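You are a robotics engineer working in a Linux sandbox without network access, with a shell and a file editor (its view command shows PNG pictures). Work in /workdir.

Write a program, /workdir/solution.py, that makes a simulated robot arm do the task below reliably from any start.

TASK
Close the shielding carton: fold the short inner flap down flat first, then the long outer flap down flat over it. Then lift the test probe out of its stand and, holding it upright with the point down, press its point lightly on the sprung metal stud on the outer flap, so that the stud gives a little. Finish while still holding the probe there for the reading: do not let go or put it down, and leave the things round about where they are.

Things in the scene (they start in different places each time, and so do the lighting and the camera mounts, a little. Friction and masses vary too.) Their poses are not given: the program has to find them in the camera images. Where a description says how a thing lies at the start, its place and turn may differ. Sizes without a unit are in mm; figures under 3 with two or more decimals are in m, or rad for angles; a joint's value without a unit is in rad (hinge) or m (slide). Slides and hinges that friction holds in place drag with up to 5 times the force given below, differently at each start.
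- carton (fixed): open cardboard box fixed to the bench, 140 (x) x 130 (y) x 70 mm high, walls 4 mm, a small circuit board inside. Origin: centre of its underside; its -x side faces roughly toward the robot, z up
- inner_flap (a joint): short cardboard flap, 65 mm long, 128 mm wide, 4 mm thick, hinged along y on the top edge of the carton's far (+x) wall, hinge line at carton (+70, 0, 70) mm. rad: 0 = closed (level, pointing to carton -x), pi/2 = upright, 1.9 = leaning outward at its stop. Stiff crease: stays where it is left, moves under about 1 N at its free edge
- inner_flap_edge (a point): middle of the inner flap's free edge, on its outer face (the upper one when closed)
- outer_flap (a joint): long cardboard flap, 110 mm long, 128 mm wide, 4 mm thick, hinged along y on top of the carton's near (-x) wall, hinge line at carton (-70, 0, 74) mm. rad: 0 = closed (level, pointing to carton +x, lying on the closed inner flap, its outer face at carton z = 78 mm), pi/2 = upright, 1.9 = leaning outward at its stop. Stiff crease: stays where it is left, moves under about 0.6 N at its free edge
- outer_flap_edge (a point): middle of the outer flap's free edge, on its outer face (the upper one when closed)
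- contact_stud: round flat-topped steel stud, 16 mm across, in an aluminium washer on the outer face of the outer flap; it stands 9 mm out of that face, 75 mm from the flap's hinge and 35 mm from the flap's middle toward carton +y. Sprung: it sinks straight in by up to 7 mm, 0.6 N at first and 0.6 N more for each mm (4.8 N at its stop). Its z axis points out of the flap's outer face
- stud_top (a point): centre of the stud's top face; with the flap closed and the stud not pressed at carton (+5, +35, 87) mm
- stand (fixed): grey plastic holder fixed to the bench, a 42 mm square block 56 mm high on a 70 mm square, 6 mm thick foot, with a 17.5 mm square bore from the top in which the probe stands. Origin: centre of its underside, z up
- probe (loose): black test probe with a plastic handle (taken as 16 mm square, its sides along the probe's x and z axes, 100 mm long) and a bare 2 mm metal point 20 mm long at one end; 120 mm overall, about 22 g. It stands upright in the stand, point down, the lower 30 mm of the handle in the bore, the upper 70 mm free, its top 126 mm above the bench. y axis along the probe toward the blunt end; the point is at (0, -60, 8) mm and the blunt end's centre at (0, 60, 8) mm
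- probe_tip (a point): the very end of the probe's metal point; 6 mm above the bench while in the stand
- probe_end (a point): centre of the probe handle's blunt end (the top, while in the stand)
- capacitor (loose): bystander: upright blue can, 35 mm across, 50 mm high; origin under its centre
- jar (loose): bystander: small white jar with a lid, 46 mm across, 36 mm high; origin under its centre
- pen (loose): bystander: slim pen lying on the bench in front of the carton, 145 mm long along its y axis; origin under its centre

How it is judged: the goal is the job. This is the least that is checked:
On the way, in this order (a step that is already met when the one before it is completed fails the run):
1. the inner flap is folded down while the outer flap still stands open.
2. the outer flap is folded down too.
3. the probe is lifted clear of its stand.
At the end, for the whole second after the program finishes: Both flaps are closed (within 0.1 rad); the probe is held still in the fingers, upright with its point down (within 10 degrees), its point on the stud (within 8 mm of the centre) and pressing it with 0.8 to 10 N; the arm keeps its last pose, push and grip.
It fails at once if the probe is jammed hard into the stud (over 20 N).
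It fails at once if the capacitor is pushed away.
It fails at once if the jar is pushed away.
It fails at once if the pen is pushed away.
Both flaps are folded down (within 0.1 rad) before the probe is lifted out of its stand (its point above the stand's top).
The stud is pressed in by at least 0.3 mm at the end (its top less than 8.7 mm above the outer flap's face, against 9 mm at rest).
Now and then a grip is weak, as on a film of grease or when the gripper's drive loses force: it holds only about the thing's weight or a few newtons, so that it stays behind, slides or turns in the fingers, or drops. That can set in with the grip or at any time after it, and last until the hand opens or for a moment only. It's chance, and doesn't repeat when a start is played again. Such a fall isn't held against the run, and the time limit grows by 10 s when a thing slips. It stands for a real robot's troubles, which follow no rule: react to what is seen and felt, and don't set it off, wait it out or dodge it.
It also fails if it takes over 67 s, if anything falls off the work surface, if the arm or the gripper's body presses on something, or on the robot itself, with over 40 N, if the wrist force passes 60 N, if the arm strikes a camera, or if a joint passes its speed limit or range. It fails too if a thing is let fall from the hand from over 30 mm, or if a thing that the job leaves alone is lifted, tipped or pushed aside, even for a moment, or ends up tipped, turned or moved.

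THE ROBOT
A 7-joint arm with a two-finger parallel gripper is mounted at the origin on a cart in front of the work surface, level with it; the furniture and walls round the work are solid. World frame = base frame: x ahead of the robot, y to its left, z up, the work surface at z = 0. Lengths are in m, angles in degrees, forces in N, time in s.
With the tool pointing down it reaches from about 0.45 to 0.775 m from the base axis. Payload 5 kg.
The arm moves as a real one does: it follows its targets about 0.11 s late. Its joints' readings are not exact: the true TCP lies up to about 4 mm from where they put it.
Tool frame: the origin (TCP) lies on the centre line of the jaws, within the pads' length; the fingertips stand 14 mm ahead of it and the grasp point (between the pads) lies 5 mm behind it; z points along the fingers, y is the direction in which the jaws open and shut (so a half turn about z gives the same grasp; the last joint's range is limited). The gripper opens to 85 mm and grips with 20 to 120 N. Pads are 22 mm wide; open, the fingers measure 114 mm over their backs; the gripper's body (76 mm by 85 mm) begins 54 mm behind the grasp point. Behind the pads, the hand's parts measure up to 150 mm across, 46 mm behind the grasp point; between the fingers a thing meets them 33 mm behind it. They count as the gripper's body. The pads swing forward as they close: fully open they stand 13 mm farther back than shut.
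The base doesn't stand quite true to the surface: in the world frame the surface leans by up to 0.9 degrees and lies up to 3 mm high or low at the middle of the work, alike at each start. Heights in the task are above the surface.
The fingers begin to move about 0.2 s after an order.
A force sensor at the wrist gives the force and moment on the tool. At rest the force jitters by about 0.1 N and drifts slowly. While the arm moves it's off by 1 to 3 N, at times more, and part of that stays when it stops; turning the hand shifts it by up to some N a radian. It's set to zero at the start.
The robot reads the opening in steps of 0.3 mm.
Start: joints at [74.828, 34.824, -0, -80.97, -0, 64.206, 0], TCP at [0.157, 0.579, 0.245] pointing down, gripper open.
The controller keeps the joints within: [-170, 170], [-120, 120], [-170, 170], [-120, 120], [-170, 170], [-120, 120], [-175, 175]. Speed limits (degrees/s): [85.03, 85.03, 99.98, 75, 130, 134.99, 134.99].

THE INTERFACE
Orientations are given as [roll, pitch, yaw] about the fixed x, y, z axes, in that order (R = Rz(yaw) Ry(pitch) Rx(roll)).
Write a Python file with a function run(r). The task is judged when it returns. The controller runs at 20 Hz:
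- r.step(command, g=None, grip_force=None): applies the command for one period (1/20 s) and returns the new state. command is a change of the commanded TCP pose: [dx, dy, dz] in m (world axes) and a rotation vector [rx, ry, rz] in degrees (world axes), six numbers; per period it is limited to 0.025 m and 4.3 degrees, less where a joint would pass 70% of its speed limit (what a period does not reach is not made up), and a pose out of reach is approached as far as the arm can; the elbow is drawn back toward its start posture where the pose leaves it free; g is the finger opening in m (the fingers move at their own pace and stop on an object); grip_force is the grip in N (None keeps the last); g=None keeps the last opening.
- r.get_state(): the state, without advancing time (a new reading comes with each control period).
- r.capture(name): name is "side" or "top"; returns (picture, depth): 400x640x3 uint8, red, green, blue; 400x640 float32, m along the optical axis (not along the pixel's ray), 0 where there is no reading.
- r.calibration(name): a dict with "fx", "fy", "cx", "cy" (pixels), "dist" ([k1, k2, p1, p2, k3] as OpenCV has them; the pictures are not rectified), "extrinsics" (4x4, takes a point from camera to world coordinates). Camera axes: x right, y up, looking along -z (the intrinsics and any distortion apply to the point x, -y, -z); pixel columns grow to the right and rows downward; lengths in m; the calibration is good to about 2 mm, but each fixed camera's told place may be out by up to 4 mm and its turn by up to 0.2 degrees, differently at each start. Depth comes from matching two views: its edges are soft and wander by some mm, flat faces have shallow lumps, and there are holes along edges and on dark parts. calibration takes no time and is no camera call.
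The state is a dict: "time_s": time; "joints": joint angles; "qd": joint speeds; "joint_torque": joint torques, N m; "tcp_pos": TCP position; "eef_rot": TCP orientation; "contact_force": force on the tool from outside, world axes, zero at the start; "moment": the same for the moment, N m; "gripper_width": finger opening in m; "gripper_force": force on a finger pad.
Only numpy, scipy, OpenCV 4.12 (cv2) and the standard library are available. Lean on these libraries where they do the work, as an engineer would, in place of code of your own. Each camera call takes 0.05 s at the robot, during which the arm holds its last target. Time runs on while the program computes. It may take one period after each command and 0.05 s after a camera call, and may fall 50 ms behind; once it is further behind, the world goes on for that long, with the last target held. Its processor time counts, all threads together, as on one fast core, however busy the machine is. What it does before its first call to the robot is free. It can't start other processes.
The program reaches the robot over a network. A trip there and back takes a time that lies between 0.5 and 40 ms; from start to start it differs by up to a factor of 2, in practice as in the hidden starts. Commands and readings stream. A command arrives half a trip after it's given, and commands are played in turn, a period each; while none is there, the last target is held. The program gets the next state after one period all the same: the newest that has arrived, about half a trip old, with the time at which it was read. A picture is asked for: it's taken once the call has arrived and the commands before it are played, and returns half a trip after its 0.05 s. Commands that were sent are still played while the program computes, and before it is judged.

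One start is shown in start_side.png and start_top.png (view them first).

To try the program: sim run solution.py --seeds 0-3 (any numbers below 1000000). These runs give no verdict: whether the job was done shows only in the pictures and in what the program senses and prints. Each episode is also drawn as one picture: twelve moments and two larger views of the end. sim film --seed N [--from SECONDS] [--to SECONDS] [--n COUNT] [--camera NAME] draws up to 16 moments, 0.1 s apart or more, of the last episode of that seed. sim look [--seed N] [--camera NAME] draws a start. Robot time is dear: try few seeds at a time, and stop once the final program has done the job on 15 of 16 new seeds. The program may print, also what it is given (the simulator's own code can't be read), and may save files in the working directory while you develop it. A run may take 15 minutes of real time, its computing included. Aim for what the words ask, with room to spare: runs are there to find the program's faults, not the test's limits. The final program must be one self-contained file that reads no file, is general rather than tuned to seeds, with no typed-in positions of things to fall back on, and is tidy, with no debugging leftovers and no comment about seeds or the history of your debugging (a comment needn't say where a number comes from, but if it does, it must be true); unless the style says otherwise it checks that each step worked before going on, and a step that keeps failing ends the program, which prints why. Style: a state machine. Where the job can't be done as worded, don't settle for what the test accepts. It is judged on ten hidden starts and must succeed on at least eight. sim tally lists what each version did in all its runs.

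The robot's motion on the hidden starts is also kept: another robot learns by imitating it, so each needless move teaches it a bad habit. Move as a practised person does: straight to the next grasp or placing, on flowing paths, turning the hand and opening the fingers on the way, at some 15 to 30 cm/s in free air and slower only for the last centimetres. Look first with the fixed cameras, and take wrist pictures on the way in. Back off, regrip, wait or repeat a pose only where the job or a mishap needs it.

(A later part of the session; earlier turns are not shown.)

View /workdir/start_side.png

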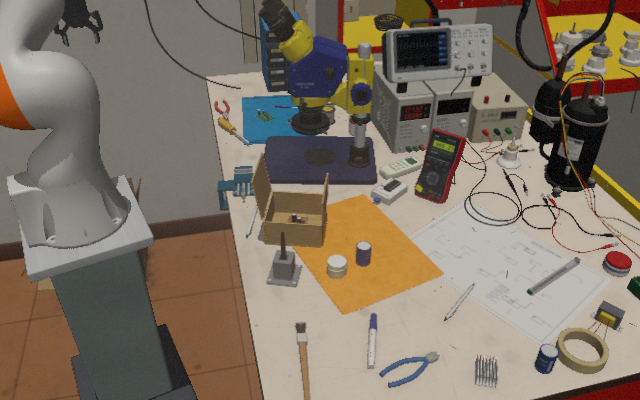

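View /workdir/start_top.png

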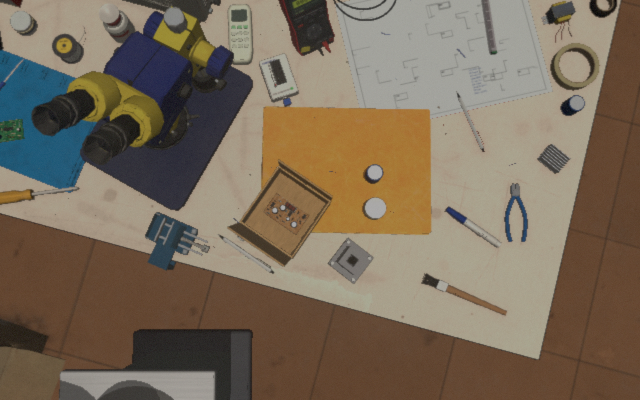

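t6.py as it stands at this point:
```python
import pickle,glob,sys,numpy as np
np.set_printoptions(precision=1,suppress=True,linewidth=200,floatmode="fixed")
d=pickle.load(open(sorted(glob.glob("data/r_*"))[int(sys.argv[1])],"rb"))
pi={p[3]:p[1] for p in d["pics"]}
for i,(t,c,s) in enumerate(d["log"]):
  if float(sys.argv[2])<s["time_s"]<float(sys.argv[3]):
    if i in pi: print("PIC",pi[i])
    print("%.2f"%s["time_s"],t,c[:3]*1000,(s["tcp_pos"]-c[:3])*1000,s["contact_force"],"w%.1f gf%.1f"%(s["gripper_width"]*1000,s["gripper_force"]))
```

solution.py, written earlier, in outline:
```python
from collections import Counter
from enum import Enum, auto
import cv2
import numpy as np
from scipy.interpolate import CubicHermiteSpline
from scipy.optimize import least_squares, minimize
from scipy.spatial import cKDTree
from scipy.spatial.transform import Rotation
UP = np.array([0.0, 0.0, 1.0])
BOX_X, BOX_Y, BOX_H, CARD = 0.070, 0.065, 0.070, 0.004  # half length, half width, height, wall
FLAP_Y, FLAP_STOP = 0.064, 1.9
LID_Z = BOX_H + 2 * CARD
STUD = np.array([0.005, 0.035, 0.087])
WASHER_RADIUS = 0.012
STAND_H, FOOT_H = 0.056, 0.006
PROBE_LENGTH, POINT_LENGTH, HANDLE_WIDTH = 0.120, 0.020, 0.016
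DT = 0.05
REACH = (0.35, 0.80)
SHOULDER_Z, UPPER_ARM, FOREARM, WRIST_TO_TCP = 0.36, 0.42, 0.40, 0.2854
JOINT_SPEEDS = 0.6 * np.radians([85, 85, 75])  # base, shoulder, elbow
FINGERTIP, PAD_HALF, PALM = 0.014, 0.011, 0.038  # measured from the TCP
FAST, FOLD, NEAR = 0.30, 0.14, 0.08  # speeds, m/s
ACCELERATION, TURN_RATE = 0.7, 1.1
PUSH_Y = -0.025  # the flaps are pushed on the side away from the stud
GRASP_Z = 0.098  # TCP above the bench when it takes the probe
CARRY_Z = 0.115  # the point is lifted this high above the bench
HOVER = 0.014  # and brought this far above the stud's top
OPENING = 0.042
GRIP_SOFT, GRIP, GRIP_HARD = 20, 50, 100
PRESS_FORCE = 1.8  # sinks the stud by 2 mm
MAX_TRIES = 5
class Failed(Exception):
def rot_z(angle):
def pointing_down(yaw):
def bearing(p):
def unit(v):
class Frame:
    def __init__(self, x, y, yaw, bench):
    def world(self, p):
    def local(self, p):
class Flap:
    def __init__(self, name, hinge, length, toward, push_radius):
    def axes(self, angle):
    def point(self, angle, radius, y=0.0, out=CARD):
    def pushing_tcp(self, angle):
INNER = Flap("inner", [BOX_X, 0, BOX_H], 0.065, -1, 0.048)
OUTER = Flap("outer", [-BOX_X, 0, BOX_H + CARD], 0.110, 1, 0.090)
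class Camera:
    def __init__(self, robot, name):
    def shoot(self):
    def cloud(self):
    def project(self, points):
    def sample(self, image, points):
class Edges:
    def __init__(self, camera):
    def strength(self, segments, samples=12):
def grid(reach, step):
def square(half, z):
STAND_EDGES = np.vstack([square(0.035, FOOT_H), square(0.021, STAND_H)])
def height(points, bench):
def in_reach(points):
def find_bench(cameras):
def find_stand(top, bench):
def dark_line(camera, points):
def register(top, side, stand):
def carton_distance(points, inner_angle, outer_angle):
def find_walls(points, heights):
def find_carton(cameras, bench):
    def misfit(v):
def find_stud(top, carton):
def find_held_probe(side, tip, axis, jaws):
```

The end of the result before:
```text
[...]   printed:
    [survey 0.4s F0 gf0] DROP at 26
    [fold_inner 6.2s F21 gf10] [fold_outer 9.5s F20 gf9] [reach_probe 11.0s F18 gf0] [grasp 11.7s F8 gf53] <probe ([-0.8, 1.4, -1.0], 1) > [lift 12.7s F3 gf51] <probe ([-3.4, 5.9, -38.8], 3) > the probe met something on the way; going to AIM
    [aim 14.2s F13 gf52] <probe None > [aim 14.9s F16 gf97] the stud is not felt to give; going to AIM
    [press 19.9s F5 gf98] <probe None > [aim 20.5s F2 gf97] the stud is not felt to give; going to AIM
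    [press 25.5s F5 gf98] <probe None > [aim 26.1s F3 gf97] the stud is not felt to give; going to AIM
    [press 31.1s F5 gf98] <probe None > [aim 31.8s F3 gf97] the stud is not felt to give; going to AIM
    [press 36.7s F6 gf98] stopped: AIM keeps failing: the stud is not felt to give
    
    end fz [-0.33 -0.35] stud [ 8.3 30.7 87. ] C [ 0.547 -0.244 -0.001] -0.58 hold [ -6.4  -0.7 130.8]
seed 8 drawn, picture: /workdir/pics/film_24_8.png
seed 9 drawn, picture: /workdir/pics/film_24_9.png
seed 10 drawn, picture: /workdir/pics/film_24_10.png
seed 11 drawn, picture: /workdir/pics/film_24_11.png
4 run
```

```bash
cd /workdir; cat > t9.py <<'E'
import pickle,glob,sys,numpy as np,cv2
rows=[]
for f in sorted(glob.glob("data/r_*"))[-int(sys.argv[1]):]:
    d=pickle.load(open(f,"rb"))
    ps=[p for p in d["pics"] if p[1]=="side" and p[0] not in("survey",)]
    ps=(ps[:4]+ps[-1:]+[ps[-1]]*5)[:5]
    row=[]
    for p in ps:
        t=cv2.resize(np.uint8(255*(p[2][0][130:290,240:360,::-1]/255)**.75),None,fx=3,fy=3,interpolation=cv2.INTER_CUBIC);cv2.putText(t,"%s %.3f"%(p[0],d["C"][0][0]),(2,14),0,.5,(0,255,0));row.append(t)
    rows.append(np.hstack(row))
cv2.imwrite("t.png",np.vstack(rows))
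E
ls data | tail -5; python3 t9.py 3; sim film --seed 8 --from 12.4 --to 15 --n 12 --camera side
```

View /workdir/t.png

View /workdir/pics/film_24_8.png

```text
r_1799214859334966856.pkl
r_1799214859341917391.pkl
r_1799214971589456767.pkl
r_1799214991577250903.pkl
r_1799214992685486586.pkl
picture: /workdir/pics/part_0_8.png
```

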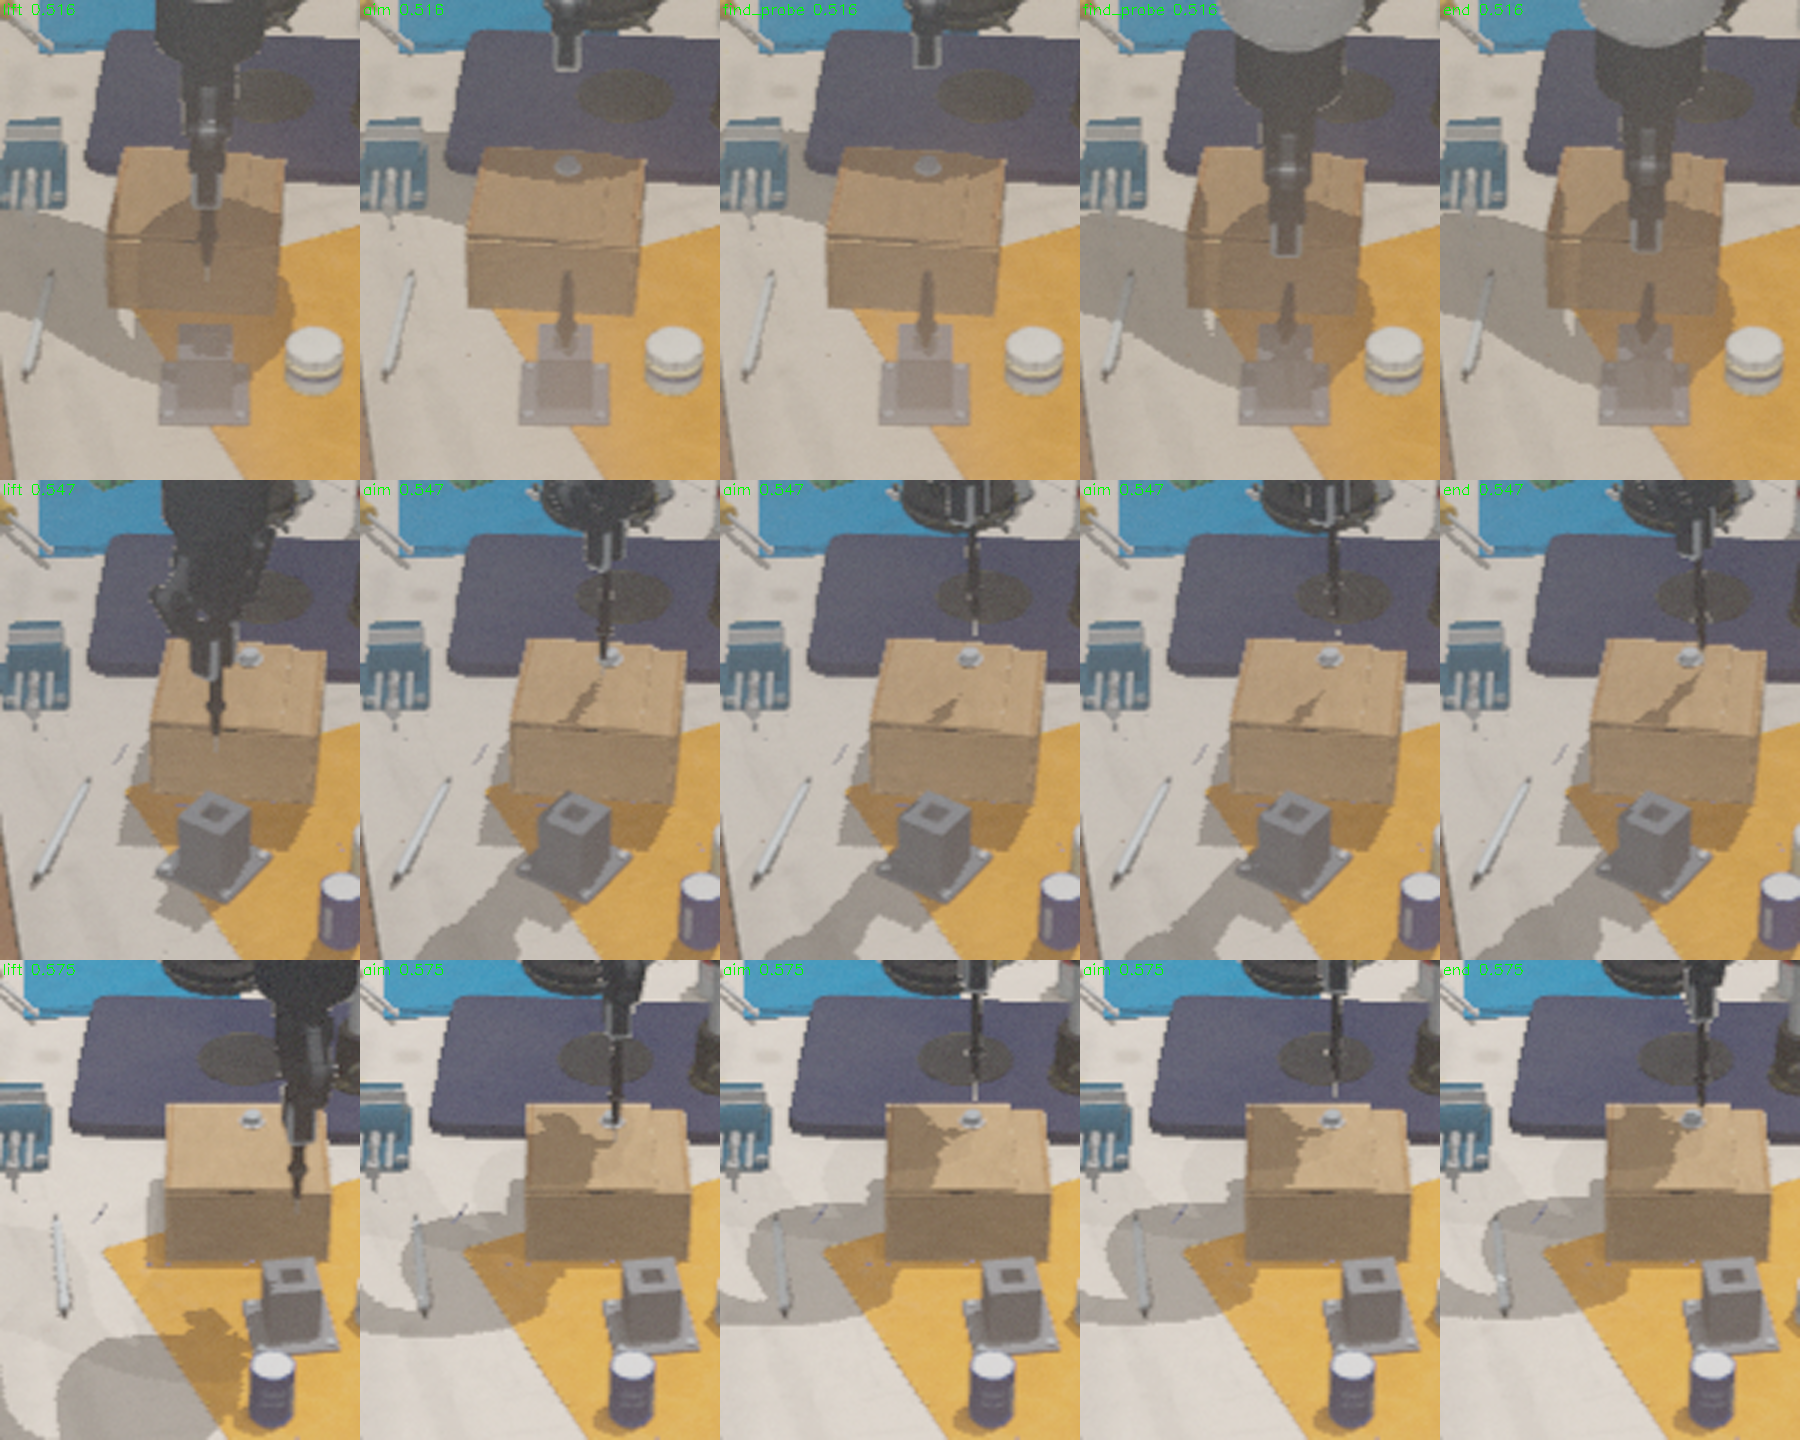

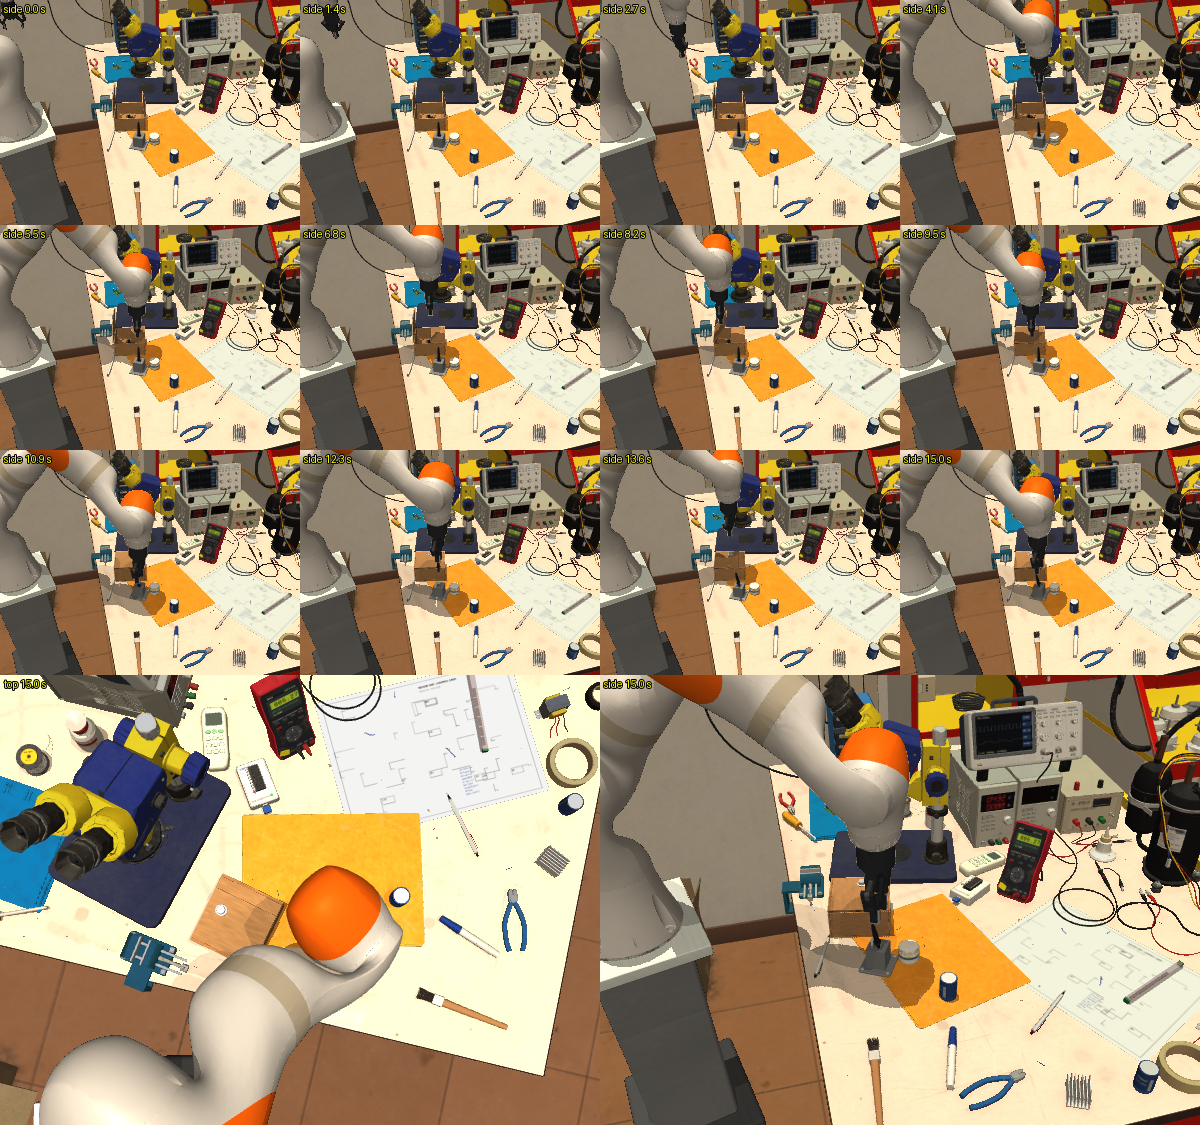

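```bash
cd /workdir; python3 t6.py -1 14.0 16.3; python3 t6.py -1 19.5 20.7;  python3 t6.py -2 14.5 15.4; python3 t6.py -2 19.5 20.0
```

```text
14.03 aim [ 558.2 -336.6  200.2] [ -9.5 -31.7   2.3] [-2.5 -1.7  0.5] w15.8 gf52.6
14.07 aim [ 562.5 -322.9  199.2] [-10.0 -33.1   2.4] [-2.3 -1.0  0.2] w15.8 gf52.6
14.12 aim [ 566.7 -309.1  198.1] [-10.1 -33.6   2.4] [-1.5 -0.7  0.7] w17.2 gf0.1
14.18 aim [ 570.9 -295.4  197.1] [-10.0 -33.7   2.5] [-2.0 -1.5  0.5] w17.5 gf0.0
14.22 aim [ 574.9 -282.3  196.1] [ -9.9 -33.1   2.4] [-2.0 -0.7  0.2] w17.5 gf0.0
14.28 aim [ 578.5 -270.7  195.3] [ -9.2 -31.0   2.3] [-1.9  0.0 -0.6] w17.5 gf0.1
14.32 aim [ 581.5 -260.7  194.5] [ -8.3 -27.9   2.0] [-1.5 -1.0  3.4] w17.5 gf6.5
14.38 aim [ 584.2 -252.2  193.9] [ -7.2 -24.5   1.9] [-1.8 -3.8  9.3] w15.8 gf48.0
14.43 aim [ 586.3 -245.2  193.4] [ -5.9 -21.0   1.9] [-1.7 -4.3 10.4] w15.5 gf50.1
14.47 aim [ 587.9 -239.8  193.0] [ -4.8 -17.3   1.7] [-2.8 -4.5 11.9] w15.5 gf52.1
14.53 aim [ 582.7 -252.5  196.5] [ 2.8  3.0 -2.3] [-1.4 -4.2 13.0] w15.5 gf53.7
14.57 aim [ 582.7 -252.5  196.5] [ 3.7  6.9 -2.2] [1.0 3.7 7.7] w15.5 gf49.8
14.62 aim [ 582.7 -252.5  196.5] [ 2.1  4.0 -1.0] [-2.0 -1.5  0.3] w15.2 gf48.6
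14.68 aim [ 582.7 -252.5  196.5] [ 0.7  1.2 -0.4] [-2.3 -2.8  1.4] w15.2 gf49.6
14.72 aim [ 582.7 -252.5  196.5] [ 0.2  0.1 -0.1] [-2.3 -2.4  2.7] w15.2 gf50.7
14.78 aim [ 582.7 -252.5  196.5] [ 0.1 -0.1  0.0] [-2.0 -2.2  3.5] w15.2 gf51.1
14.82 aim [ 582.7 -252.5  196.5] [ 0.1 -0.2  0.1] [-2.3 -2.2  3.5] w15.2 gf51.3
PIC side
14.95 aim [ 582.8 -252.8  197.5] [ 0.0  0.0 -0.8] [-2.1 -1.4  5.4] w13.5 gf99.1
15.00 aim [ 582.8 -252.8  200.0] [ 0.0  0.2 -3.2] [-0.8  0.9  3.0] w13.5 gf97.5
15.05 aim [ 582.8 -252.8  204.2] [-0.1  0.3 -6.8] [-1.3 -0.4 -1.4] w13.5 gf97.3
15.10 aim [ 582.8 -252.8  210.1] [ -0.2   0.2 -10.8] [-1.4 -0.3 -1.9] w13.5 gf97.2
15.15 aim [ 582.8 -252.8  216.9] [ -0.2   0.3 -14.2] [-0.9 -0.8 -1.1] w13.5 gf97.2
15.20 aim [ 583.0 -252.2  222.8] [ -0.4  -0.3 -15.0] [-1.8 -0.5 -1.4] w13.5 gf97.2
15.25 aim [ 583.9 -249.7  226.5] [ -1.2  -2.7 -12.7] [-1.3 -1.2 -0.6] w13.5 gf97.2
15.30 aim [ 585.5 -245.4  228.3] [-2.4 -6.6 -8.7] [-1.3 -1.9  0.6] w13.5 gf97.2
15.35 aim [ 587.5 -240.0  228.4] [ -3.7 -10.1  -4.4] [-2.0 -2.2  0.4] w13.5 gf97.2
15.40 aim [ 588.9 -236.1  228.4] [ -3.8 -10.7  -1.8] [-1.8 -2.1  0.6] w13.5 gf97.2
15.45 aim [ 589.8 -233.7  228.4] [-3.2 -8.5 -0.8] [-1.4 -0.7 -0.7] w13.5 gf97.2
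15.50 aim [ 590.1 -232.9  228.4] [-2.0 -5.1 -0.3] [-1.7  0.3 -0.3] w13.5 gf97.2
15.55 aim [ 590.1 -232.9  228.4] [-0.8 -2.2 -0.2] [-1.3  0.6 -0.5] w13.5 gf97.2
PIC side
15.68 press [ 590.1 -232.9  227.6] [-0.1  0.1  0.7] [-1.3 -0.4 -0.4] w13.5 gf97.2
15.72 press [ 590.1 -232.9  226.4] [-0.1  0.1  1.7] [-1.3 -0.9  0.1] w13.5 gf97.2
15.78 press [ 590.1 -232.9  226.1] [-0.0  0.2  1.5] [-1.6 -0.8  0.2] w13.5 gf97.2
15.82 press [ 590.1 -232.9  225.7] [-0.0  0.1  1.1] [-1.5 -0.8 -0.2] w13.5 gf97.2
15.88 press [ 590.1 -232.9  225.4] [-0.1  0.2  0.8] [-1.2 -1.0 -0.5] w13.5 gf97.2
15.93 press [ 590.1 -232.9  225.0] [-0.1  0.2  0.7] [-1.3 -0.8 -0.3] w13.5 gf97.2
15.97 press [ 590.1 -232.9  224.7] [-0.1  0.2  0.7] [-1.2 -0.7 -0.4] w13.5 gf97.2
16.02 press [ 590.1 -232.9  224.3] [-0.1  0.2  0.7] [-1.4 -0.8 -0.2] w13.5 gf97.2
16.07 press [ 590.1 -232.9  224.0] [-0.1  0.1  0.7] [-1.5 -0.7 -0.2] w13.5 gf97.2
16.12 press [ 590.1 -232.9  223.6] [-0.1  0.2  0.7] [-1.3 -0.6 -0.4] w13.5 gf97.2
16.18 press [ 590.1 -232.9  223.3] [-0.1  0.2  0.7] [-1.5 -0.8 -0.4] w13.5 gf97.2
16.23 press [ 590.1 -232.9  222.9] [-0.1  0.2  0.7] [-1.4 -0.8 -0.3] w13.5 gf97.2
16.27 press [ 590.1 -232.9  222.6] [-0.0  0.2  0.7] [-1.4 -0.8 -0.1] w13.5 gf97.2
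19.52 press [ 590.1 -232.9  199.8] [-0.1  0.1  0.7] [-1.5 -1.8  0.0] w13.5 gf97.5
19.57 press [ 590.1 -232.9  199.5] [-0.1  0.1  0.7] [-1.7 -2.0  0.1] w13.5 gf97.5
19.62 press [ 590.1 -232.9  199.1] [-0.1  0.1  0.7] [-2.0 -1.9  0.1] w13.5 gf97.5
19.68 press [ 590.1 -232.9  198.8] [-0.1  0.1  0.7] [-1.6 -1.8  0.1] w13.5 gf97.5
19.73 press [ 590.1 -232.9  198.4] [-0.1  0.0  0.7] [-1.7 -1.8  0.2] w13.5 gf97.5
19.77 press [ 590.1 -232.9  198.1] [-0.1  0.1  0.7] [-1.7 -1.9  0.3] w13.5 gf97.5
19.82 press [ 590.1 -232.9  197.7] [-0.1  0.0  0.8] [-1.6 -1.9  0.3] w13.5 gf97.6
19.88 press [ 590.1 -232.9  197.4] [-0.1  0.1  0.7] [-1.8 -2.0  0.5] w13.5 gf97.6
19.93 press [ 590.1 -232.9  197.0] [-0.1  0.1  0.8] [-1.7 -2.1  1.8] w13.5 gf97.8
19.98 press [ 590.1 -232.9  197.0] [-0.0  0.0  0.4] [-1.9 -1.8  3.2] w13.5 gf98.0
20.02 press [ 590.1 -232.9  197.0] [-0.0  0.0  0.2] [-1.7 -1.9  3.4] w13.5 gf98.1
20.07 press [ 590.1 -232.9  200.0] [-0.0  0.0 -2.9] [-1.8 -1.9  3.7] w13.5 gf98.1
20.12 aim [ 590.1 -232.9  200.7] [-0.1  0.1 -3.3] [-1.6 -1.8 -2.0] w13.5 gf97.7
20.18 aim [ 590.1 -232.9  202.8] [-0.1  0.1 -4.1] [-1.2 -1.4 -0.2] w13.5 gf97.5
20.23 aim [ 590.1 -232.9  206.3] [-0.1  0.1 -6.2] [-1.4 -1.6 -0.8] w13.5 gf97.5
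20.27 aim [ 590.1 -232.9  211.3] [-0.2  0.1 -9.2] [-1.5 -1.2 -1.6] w13.5 gf97.4
20.32 aim [ 590.1 -232.9  217.2] [ -0.2   0.2 -12.1] [-1.5 -0.6 -1.7] w13.5 gf97.3
20.38 aim [ 590.1 -232.9  222.1] [ -0.1   0.2 -12.8] [-1.8 -0.2 -1.6] w13.5 gf97.3
20.43 aim [ 590.1 -232.9  225.6] [ -0.1   0.2 -11.1] [-0.7 -0.3 -0.1] w13.5 gf97.3
20.48 aim [ 590.1 -232.9  227.7] [-0.0  0.2 -8.4] [-0.3 -1.1  0.4] w13.5 gf97.3
20.52 aim [ 590.1 -232.9  228.4] [ 0.0  0.2 -5.0] [-0.9 -1.3  0.7] w13.5 gf97.3
20.57 aim [ 590.1 -232.9  228.4] [ 0.0  0.1 -2.4] [-1.4 -0.5  0.7] w13.5 gf97.3
14.54 aim [ 561.5 -232.5  226.3] [ -0.4  -0.5 -16.9] [-0.1  0.2 -0.8] w13.5 gf97.0
14.59 aim [ 562.7 -230.8  229.9] [ -1.5  -2.2 -14.4] [0.0 1.1 0.2] w13.5 gf97.0
14.64 aim [ 564.8 -227.9  231.2] [-3.4 -5.0 -9.8] [-0.2  0.4  0.8] w13.5 gf97.0
14.69 aim [ 567.0 -224.8  231.2] [-4.8 -7.2 -5.1] [-1.1  0.4  1.8] w13.5 gf97.0
14.74 aim [ 568.2 -223.0  231.2] [-4.7 -7.1 -2.2] [-1.1  1.2  0.8] w13.5 gf97.0
14.79 aim [ 568.7 -222.4  231.2] [-3.2 -5.0 -0.8] [-0.1  2.0  0.7] w13.5 gf97.0
14.84 aim [ 568.7 -222.4  231.2] [-1.6 -2.5 -0.4] [-0.2  4.0  0.2] w13.5 gf97.0
PIC side
14.98 press [ 568.7 -222.4  230.4] [-0.1 -0.1  0.6] [-0.2  1.6 -0.2] w13.5 gf97.0
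15.03 press [ 568.7 -222.4  229.2] [-0.0 -0.1  1.7] [-0.4  1.4  0.2] w13.5 gf97.0
15.08 press [ 568.7 -222.4  228.9] [-0.0 -0.1  1.7] [-0.5  1.3  0.2] w13.5 gf97.0
15.13 press [ 568.7 -222.4  228.5] [ 0.0 -0.1  1.3] [-0.4  1.3 -0.2] w13.5 gf97.0
15.18 press [ 568.7 -222.4  228.2] [-0.0 -0.1  1.0] [-0.6  1.4 -0.4] w13.5 gf97.0
15.23 press [ 568.7 -222.4  227.8] [-0.0 -0.1  0.8] [-0.4  1.4 -0.3] w13.5 gf97.0
15.28 press [ 568.7 -222.4  227.5] [-0.0 -0.1  0.8] [-0.4  1.3 -0.2] w13.5 gf97.0
15.33 press [ 568.7 -222.4  227.1] [ 0.0 -0.0  0.8] [-0.2  1.4 -0.3] w13.5 gf97.0
15.38 press [ 568.7 -222.4  226.8] [-0.0 -0.1  0.8] [-0.5  1.4 -0.3] w13.5 gf97.0
19.53 press [ 568.7 -222.4  197.7] [-0.0 -0.1  0.7] [-0.3  1.4 -0.2] w13.5 gf97.0
19.58 press [ 568.7 -222.4  197.4] [-0.0 -0.1  0.7] [-0.4  1.3 -0.2] w13.5 gf97.0
19.63 press [ 568.7 -222.4  197.0] [-0.0 -0.1  0.7] [-0.3  1.3 -0.2] w13.5 gf97.0
19.68 press [ 568.7 -222.4  196.7] [-0.0 -0.1  0.7] [-0.4  1.3  0.4] w13.5 gf97.0
19.73 press [ 568.7 -222.4  196.3] [-0.0 -0.1  0.8] [-0.4  1.3  1.6] w13.5 gf97.1
19.78 press [ 568.7 -222.4  196.0] [ 0.0 -0.1  0.8] [-0.5  1.4  2.9] w13.5 gf97.4
19.83 press [ 568.7 -222.4  196.0] [ 0.1 -0.1  0.5] [-0.7  1.7  4.1] w13.5 gf97.6
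19.88 press [ 568.7 -222.4  199.0] [ 0.1 -0.2 -2.7] [-0.8  1.7  5.0] w13.5 gf97.7
19.93 aim [ 568.7 -222.4  199.8] [-0.0 -0.1 -3.6] [-0.4  1.5  1.6] w13.5 gf97.5
19.98 aim [ 568.7 -222.4  202.2] [-0.1 -0.0 -5.0] [-0.7  1.3 -0.5] w13.5 gf97.0
```

```bash
cd /workdir; python3 - <<'E'
import pickle,glob,numpy as np,cv2
from solution import *
class R:
    def __init__(s,c): s.c=c
    def calibration(s,n): return s.c[n]
rows=[]
for f in sorted(glob.glob("data/r_*"))[-2:]:
    d=pickle.load(open(f,"rb"));L=d["log"];print(d["stud"])
    for i in range(len(L)-1):
        if L[i][0]=="press" and L[i+1][0]!="press" or i==len(L)-2:
            print(np.round(L[i][2]["tcp_pos"]*1000,1),np.round([x[2]["contact_force"][2] for x in L[i-36:i]],1).tolist())
    c=Camera(R(d["cal"]),"side");c.pos=d["cam"][1];u,v=c.project(d["stud"]).round().astype(int)
    rows.append(np.hstack([cv2.resize(np.uint8(255*(p[2][0][v-60:v+14,u-16:u+16,::-1]/255)**.7),None,fx=7,fy=7,interpolation=cv2.INTER_CUBIC) for p in d["pics"] if p[1]=="side" and p[0] in("aim","end")]))
cv2.imwrite("t.png",np.vstack(rows))
E
```

View /workdir/t.png

```text
[ 0.56953483 -0.22243886  0.08623757]
[ 568.7 -222.6  196.2] [-0.2, -0.3, -0.2, -0.6, -0.4, -0.3, -0.4, -0.4, -0.4, -0.3, -0.2, -0.3, -0.4, -0.1, -0.1, 0.0, -0.1, -0.1, -0.1, -0.2, -0.2, -0.0, -0.1, -0.2, -0.2, -0.2, -0.4, -0.4, -0.2, -0.2, -0.2, -0.2, 0.4, 1.6, 2.9, 4.1]
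[ 568.7 -222.5  196.2] [-0.2, -0.2, -0.4, -0.3, 0.0, -0.2, -0.3, -0.2, -0.3, -0.1, -0.2, -0.2, -0.5, -0.2, -0.4, -0.1, -0.1, -0.2, -0.2, -0.3, -0.0, -0.1, 0.2, -0.2, -0.4, -0.2, -0.3, -0.3, -0.4, -0.3, -0.4, -0.2, 0.4, 1.6, 2.7, 4.0]
[ 565.3 -228.6  196.2] [-0.1, -0.2, -0.2, -0.2, -0.0, -0.0, -0.1, -0.2, -0.3, -0.1, -0.1, -0.1, 0.0, -0.1, 0.1, -0.1, -0.0, -0.1, -0.3, -0.3, -0.3, -0.1, -0.2, -0.2, -0.2, -0.1, -0.2, -0.4, 0.0, -0.1, -0.3, -0.1, 0.5, 1.6, 3.0, 4.1]
[ 575.7 -222.4  196.5] [-0.1, -0.2, -0.4, -0.2, -0.0, -0.0, -0.3, -0.2, -0.2, -0.3, -0.3, -0.5, -0.2, -0.4, -0.4, -0.3, -0.2, -0.0, -0.1, 0.1, -0.1, -0.0, -0.2, -0.3, -0.3, -0.0, -0.2, -0.1, -0.3, -0.3, -0.3, -0.5, -0.3, 0.6, 1.7, 3.0]
[ 0.59255688 -0.22976533  0.08645335]
[ 590.1 -232.9  197.1] [-0.2, -0.1, -0.2, -0.2, -0.4, -0.3, 0.0, -0.3, -0.2, -0.1, -0.1, -0.1, -0.1, -0.0, 0.0, 0.1, -0.1, -0.1, 0.0, -0.1, 0.1, 0.1, 0.0, -0.0, 0.1, 0.0, 0.1, 0.1, 0.1, 0.2, 0.3, 0.3, 0.5, 1.8, 3.2, 3.4]
[ 590.1 -232.9  197.1] [-0.4, -0.4, -0.3, -0.3, -0.2, -0.0, -0.3, -0.3, -0.3, -0.3, -0.4, -0.4, -0.2, -0.4, -0.3, -0.0, -0.1, -0.2, -0.2, -0.2, 0.0, -0.1, -0.0, -0.0, -0.1, -0.2, -0.1, 0.1, 0.2, 0.3, 0.1, 0.1, 0.5, 1.8, 3.0, 3.5]
[ 586.7 -238.8  196.9] [-0.3, -0.1, -0.2, -0.4, -0.6, -0.4, -0.3, -0.4, -0.2, -0.4, -0.5, -0.5, -0.6, -0.4, -0.4, -0.4, -0.3, -0.3, -0.4, -0.5, -0.2, -0.4, -0.4, -0.3, -0.2, -0.1, -0.0, -0.0, -0.2, -0.1, -0.3, -0.1, 0.4, 1.6, 2.8, 3.8]
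[ 597.1 -232.6  197.2] [-0.5, -0.4, -0.5, -0.4, -0.4, -0.1, -0.1, -0.1, -0.1, -0.2, -0.1, -0.3, -0.2, -0.2, -0.2, -0.3, -0.5, -0.5, -0.4, -0.2, -0.4, -0.4, -0.5, -0.3, -0.1, -0.1, -0.3, -0.3, -0.5, -0.4, -0.4, -0.6, -0.5, 0.5, 1.9, 2.9]
```

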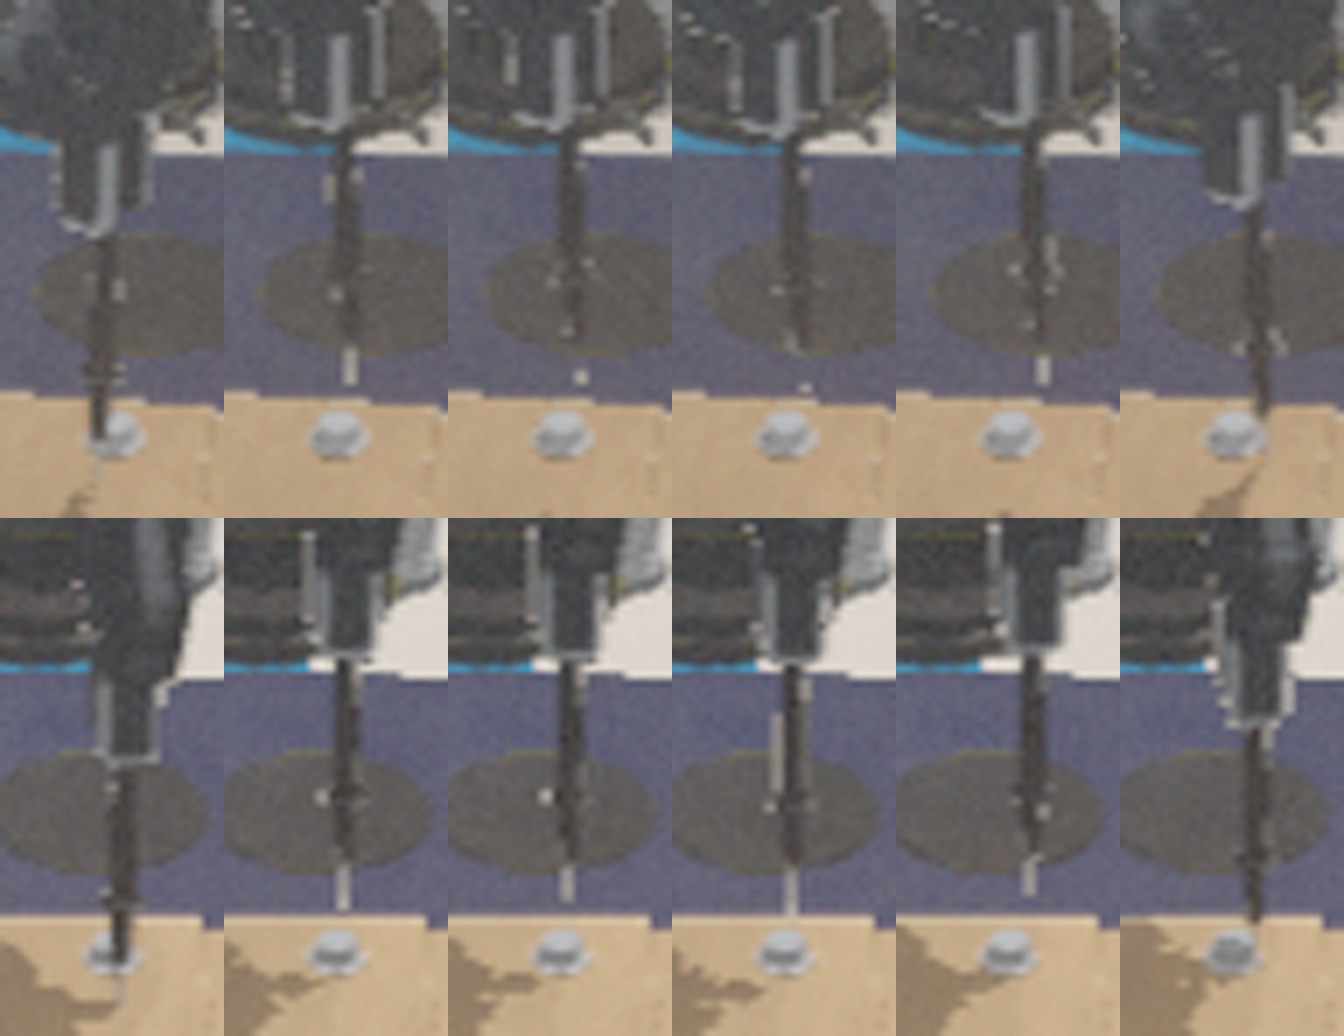

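```bash
cd /workdir; cat > t8.py <<'E'
import pickle,glob,sys,numpy as np,cv2
from solution import *
np.set_printoptions(precision=1,suppress=True,linewidth=220)
class R:
    def __init__(s,c): s.c=c
    def calibration(s,n): return s.c[n]
cases=[]
for k,f in enumerate(sorted(glob.glob("data/r_*"))):
    if k<4: continue
    d=pickle.load(open(f,"rb"));L=d["log"]
    g=[x for x in L if x[0]=="grasp"][-1];hold=d["S"][0]+.006*UP-g[1]
    for j,(tag,n,p,i) in enumerate(d["pics"]):
        if n=="side" and tag in("lift","aim","press","end"):
            if k==10 and tag!="lift" or k>10 and j==4: continue
            c=Camera(R(d["cal"]),"side");c.pos=d["cam"][1];c.rgb=np.float32(p[0]);s=L[i-1]
            cases.append((c,(s[1]+s[2]["tcp_pos"])/2+hold,pointing_down(np.radians(s[2]["eef_rot"][2])).apply([0,1,0]),-28 if k>10 and tag!="lift" else 0))
def fh(side,tip,axis,jaws,pen,w,thr,cap,share,c0):
    rng=.003
    sideways = np.cross(jaws, axis)
    pivot = tip + (GRASP_Z - FOOT_H) * axis
    turns, shifts = (g.ravel() for g in np.meshgrid(np.radians(np.arange(-24, 25, 1.0)), np.arange(-rng, rng+.0001, 0.001)))
    axes = np.outer(np.cos(turns), axis) + np.outer(np.sin(turns), sideways)
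    origins = pivot + np.outer(shifts, sideways)
    down = np.arange(0.034, 0.125, 0.001)
    P=origins[:, None] - down[:, None] * axes[:, None]
    b=side.rgb.mean(2)
    a=w*unit(np.cross(tip-side.pos,UP));l,m,r=(side.sample(b,P+k*a) for k in(-1,0,1))
    bg=np.minimum(l,r);black=np.percentile(m,1)
    darkness=np.clip((bg-m)/np.maximum(bg-share*black,c0),0,1)
    score = np.cumsum(np.minimum(darkness, cap) - thr, axis=1) - (pen * np.abs(shifts))[:, None]
    line, end = np.unravel_index(score.argmax(), score.shape)
    t=origins[line] - (down[end] + POINT_LENGTH) * axes[line]-tip
    return np.degrees(turns[line]),t@sideways*1000,t[2]*1000,score.max()
for prm in[(600,.011,.2,.7,0,1),(800,.011,.25,1,.9,12),(800,.011,.3,1,1,12),(800,.011,.2,1,1,18),(800,.011,.25,1,1,14),(1200,.011,.2,1,.8,10),(800,.011,.15,1,.8,10)]:
    o=np.array([np.array(fh(c,t,UP,j,*prm))-[0,0,z,0] for c,t,j,z in cases]);print(prm,"std",o[:24].std(0),"min",o[:24].min(0),"max",o[:24].max(0));print(o[24:].T)
E
python3 t8.py
python3 - <<'E'
import pickle,glob,numpy as np,cv2
from solution import *
class R:
    def __init__(s,c): s.c=c
    def calibration(s,n): return s.c[n]
T=[]
for f in sorted(glob.glob("data/r_*"))[4:]:
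    d=pickle.load(open(f,"rb"));c=Camera(R(d["cal"]),"top");c.pos=d["cam"][0];u,v=c.project(d["S"][0]+.056*UP).round().astype(int)
    T.append(np.vstack([cv2.resize(p[2][0][v-35:v+35,u-35:u+35,::-1],None,fx=3,fy=3) for p in (d["pics"][0],d["pics"][-2])]))
cv2.imwrite("t.png",np.hstack(T))
E
```

View /workdir/t.png

```text
(600, 0.011, 0.2, 0.7, 0, 1) std [0.9 1.4 2.2 4.2] min [-3.   0.  -4.   6.8] max [ 0.   4.8  4.1 19.9]
[[-1.  -1.  -1.   1.  -1.  -1.   3.   1.   1.   0.   0.  -1.   1. ]
 [ 1.6  1.6  1.6 -1.6  1.6  1.5 -6.8 -1.7 -2.1  0.   0.   2.  -2.2]
 [-1.  -1.  29.  29.  30.  32.  -9.8 -3.  -3.   4.  -1.   6.  -8. ]
 [ 0.8 12.7  3.5  4.1  2.8  3.8  4.1 16.8 11.  11.1 10.5 10.5 10. ]]
(800, 0.011, 0.25, 1, 0.9, 12) std [1.  1.4 2.3 2.6] min [-3.   0.  -4.  18.3] max [ 1.   4.8  4.1 27.9]
[[-1.  -1.   2.   5.   4.   3.   3.   1.   1.   1.   1.   2.   1. ]
 [ 1.7  1.6 -4.4 -8.1 -7.7 -6.7 -6.8 -1.7 -2.2 -2.2 -2.2 -2.3 -2.3]
 [-3.  -1.  -4.9 -6.5 -4.7 -7.8 -9.8 -3.  -5.  -5.  -4.  -3.9 -9. ]
 [18.  24.4 28.8 27.  27.1 29.7 32.  26.4 37.7 34.9 36.6 34.3 38.2]]
(800, 0.011, 0.3, 1, 1, 12) std [1.  1.4 2.2 2.1] min [-3.  0. -3. 18.] max [ 1.   4.7  4.1 26.7]
[[-1.  -1.   2.   5.   4.   3.   3.   1.   1.   1.   1.   2.   2. ]
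 [ 1.7  1.6 -4.4 -8.1 -7.7 -6.8 -6.8 -1.7 -2.2 -2.2 -2.2 -2.3 -2.5]
 [-3.  -1.  -4.9 -6.5 -4.7 -8.8 -9.8 -3.  -5.  -5.  -4.  -3.9 -7.9]
 [24.7 25.3 37.1 34.4 36.  37.8 40.8 26.4 42.  39.  41.1 38.3 44. ]]
(800, 0.011, 0.2, 1, 1, 18) std [1.  1.5 2.2 2.3] min [-3.   0.  -4.  21.6] max [ 1.   4.8  3.1 30.8]
[[ -1.   -1.    2.    5.    4.    3.    3.    1.    1.    1.    1.    2.    1. ]
 [  1.7   1.6  -4.4  -8.2  -7.8  -6.8  -6.9  -1.7  -2.2  -2.2  -2.2  -2.3  -2.3]
 [ -4.   -2.   -5.9  -7.5  -5.7  -8.8 -10.8  -3.   -5.   -5.   -5.   -3.9 -12. ]
 [ 28.3  29.3  39.1  37.9  36.1  40.5  40.5  30.6  49.2  46.2  48.2  45.4  51.2]]
(800, 0.011, 0.25, 1, 1, 14) std [1.  1.5 2.4 2.2] min [-3.   0.  -4.  19.8] max [ 1.   4.8  4.1 28.7]
[[-1.  -1.   2.   5.   4.   3.   3.   1.   1.   1.   1.   2.   2. ]
 [ 1.7  1.6 -4.4 -8.1 -7.7 -6.8 -6.8 -1.7 -2.2 -2.2 -2.2 -2.3 -2.5]
 [-4.  -1.  -5.9 -6.5 -4.7 -8.8 -9.8 -3.  -5.  -5.  -4.  -3.9 -8.9]
 [26.6 27.3 40.2 37.9 38.5 41.6 43.3 28.5 45.6 42.6 44.7 41.9 47.8]]
(1200, 0.011, 0.2, 1, 0.8, 10) std [0.9 1.4 2.2 3.2] min [-3.   0.  -4.  18.7] max [ 0.   4.8  4.1 29.2]
[[ -1.   -1.    2.    3.    4.    3.    3.    1.    1.    1.    1.    1.    1. ]
 [  1.7   1.6  -4.4  -6.6  -7.7  -6.8  -6.8  -1.7  -2.2  -2.2  -2.2  -2.2  -2.3]
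 [ -3.   -2.   -4.9  -6.8  -4.7  -8.8  -9.8  -3.   -5.   -5.   -4.   -4.  -11. ]
 [ 14.6  23.9  24.5  23.2  22.1  25.4  27.5  26.7  34.7  32.5  33.8  31.8  34.6]]
(800, 0.011, 0.15, 1, 0.8, 10) std [1.  1.4 2.3 3.3] min [-3.   0.  -5.  20.5] max [ 1.   4.8  3.1 31.3]
[[ -1.   -1.    2.    4.    4.    3.    3.    1.    1.    1.    1.    2.    1. ]
 [  1.7   1.6  -4.4  -7.9  -7.8  -6.8  -6.9  -1.7  -2.2  -2.2  -2.2  -2.3  -2.3]
 [ -4.   -2.   -5.9  -6.7  -5.7  -8.8 -10.8  -4.   -5.   -5.   -5.   -3.9 -13. ]
 [ 16.7  26.   28.1  26.9  26.1  29.2  31.4  28.8  38.3  36.1  37.3  35.3  38.6]]
```

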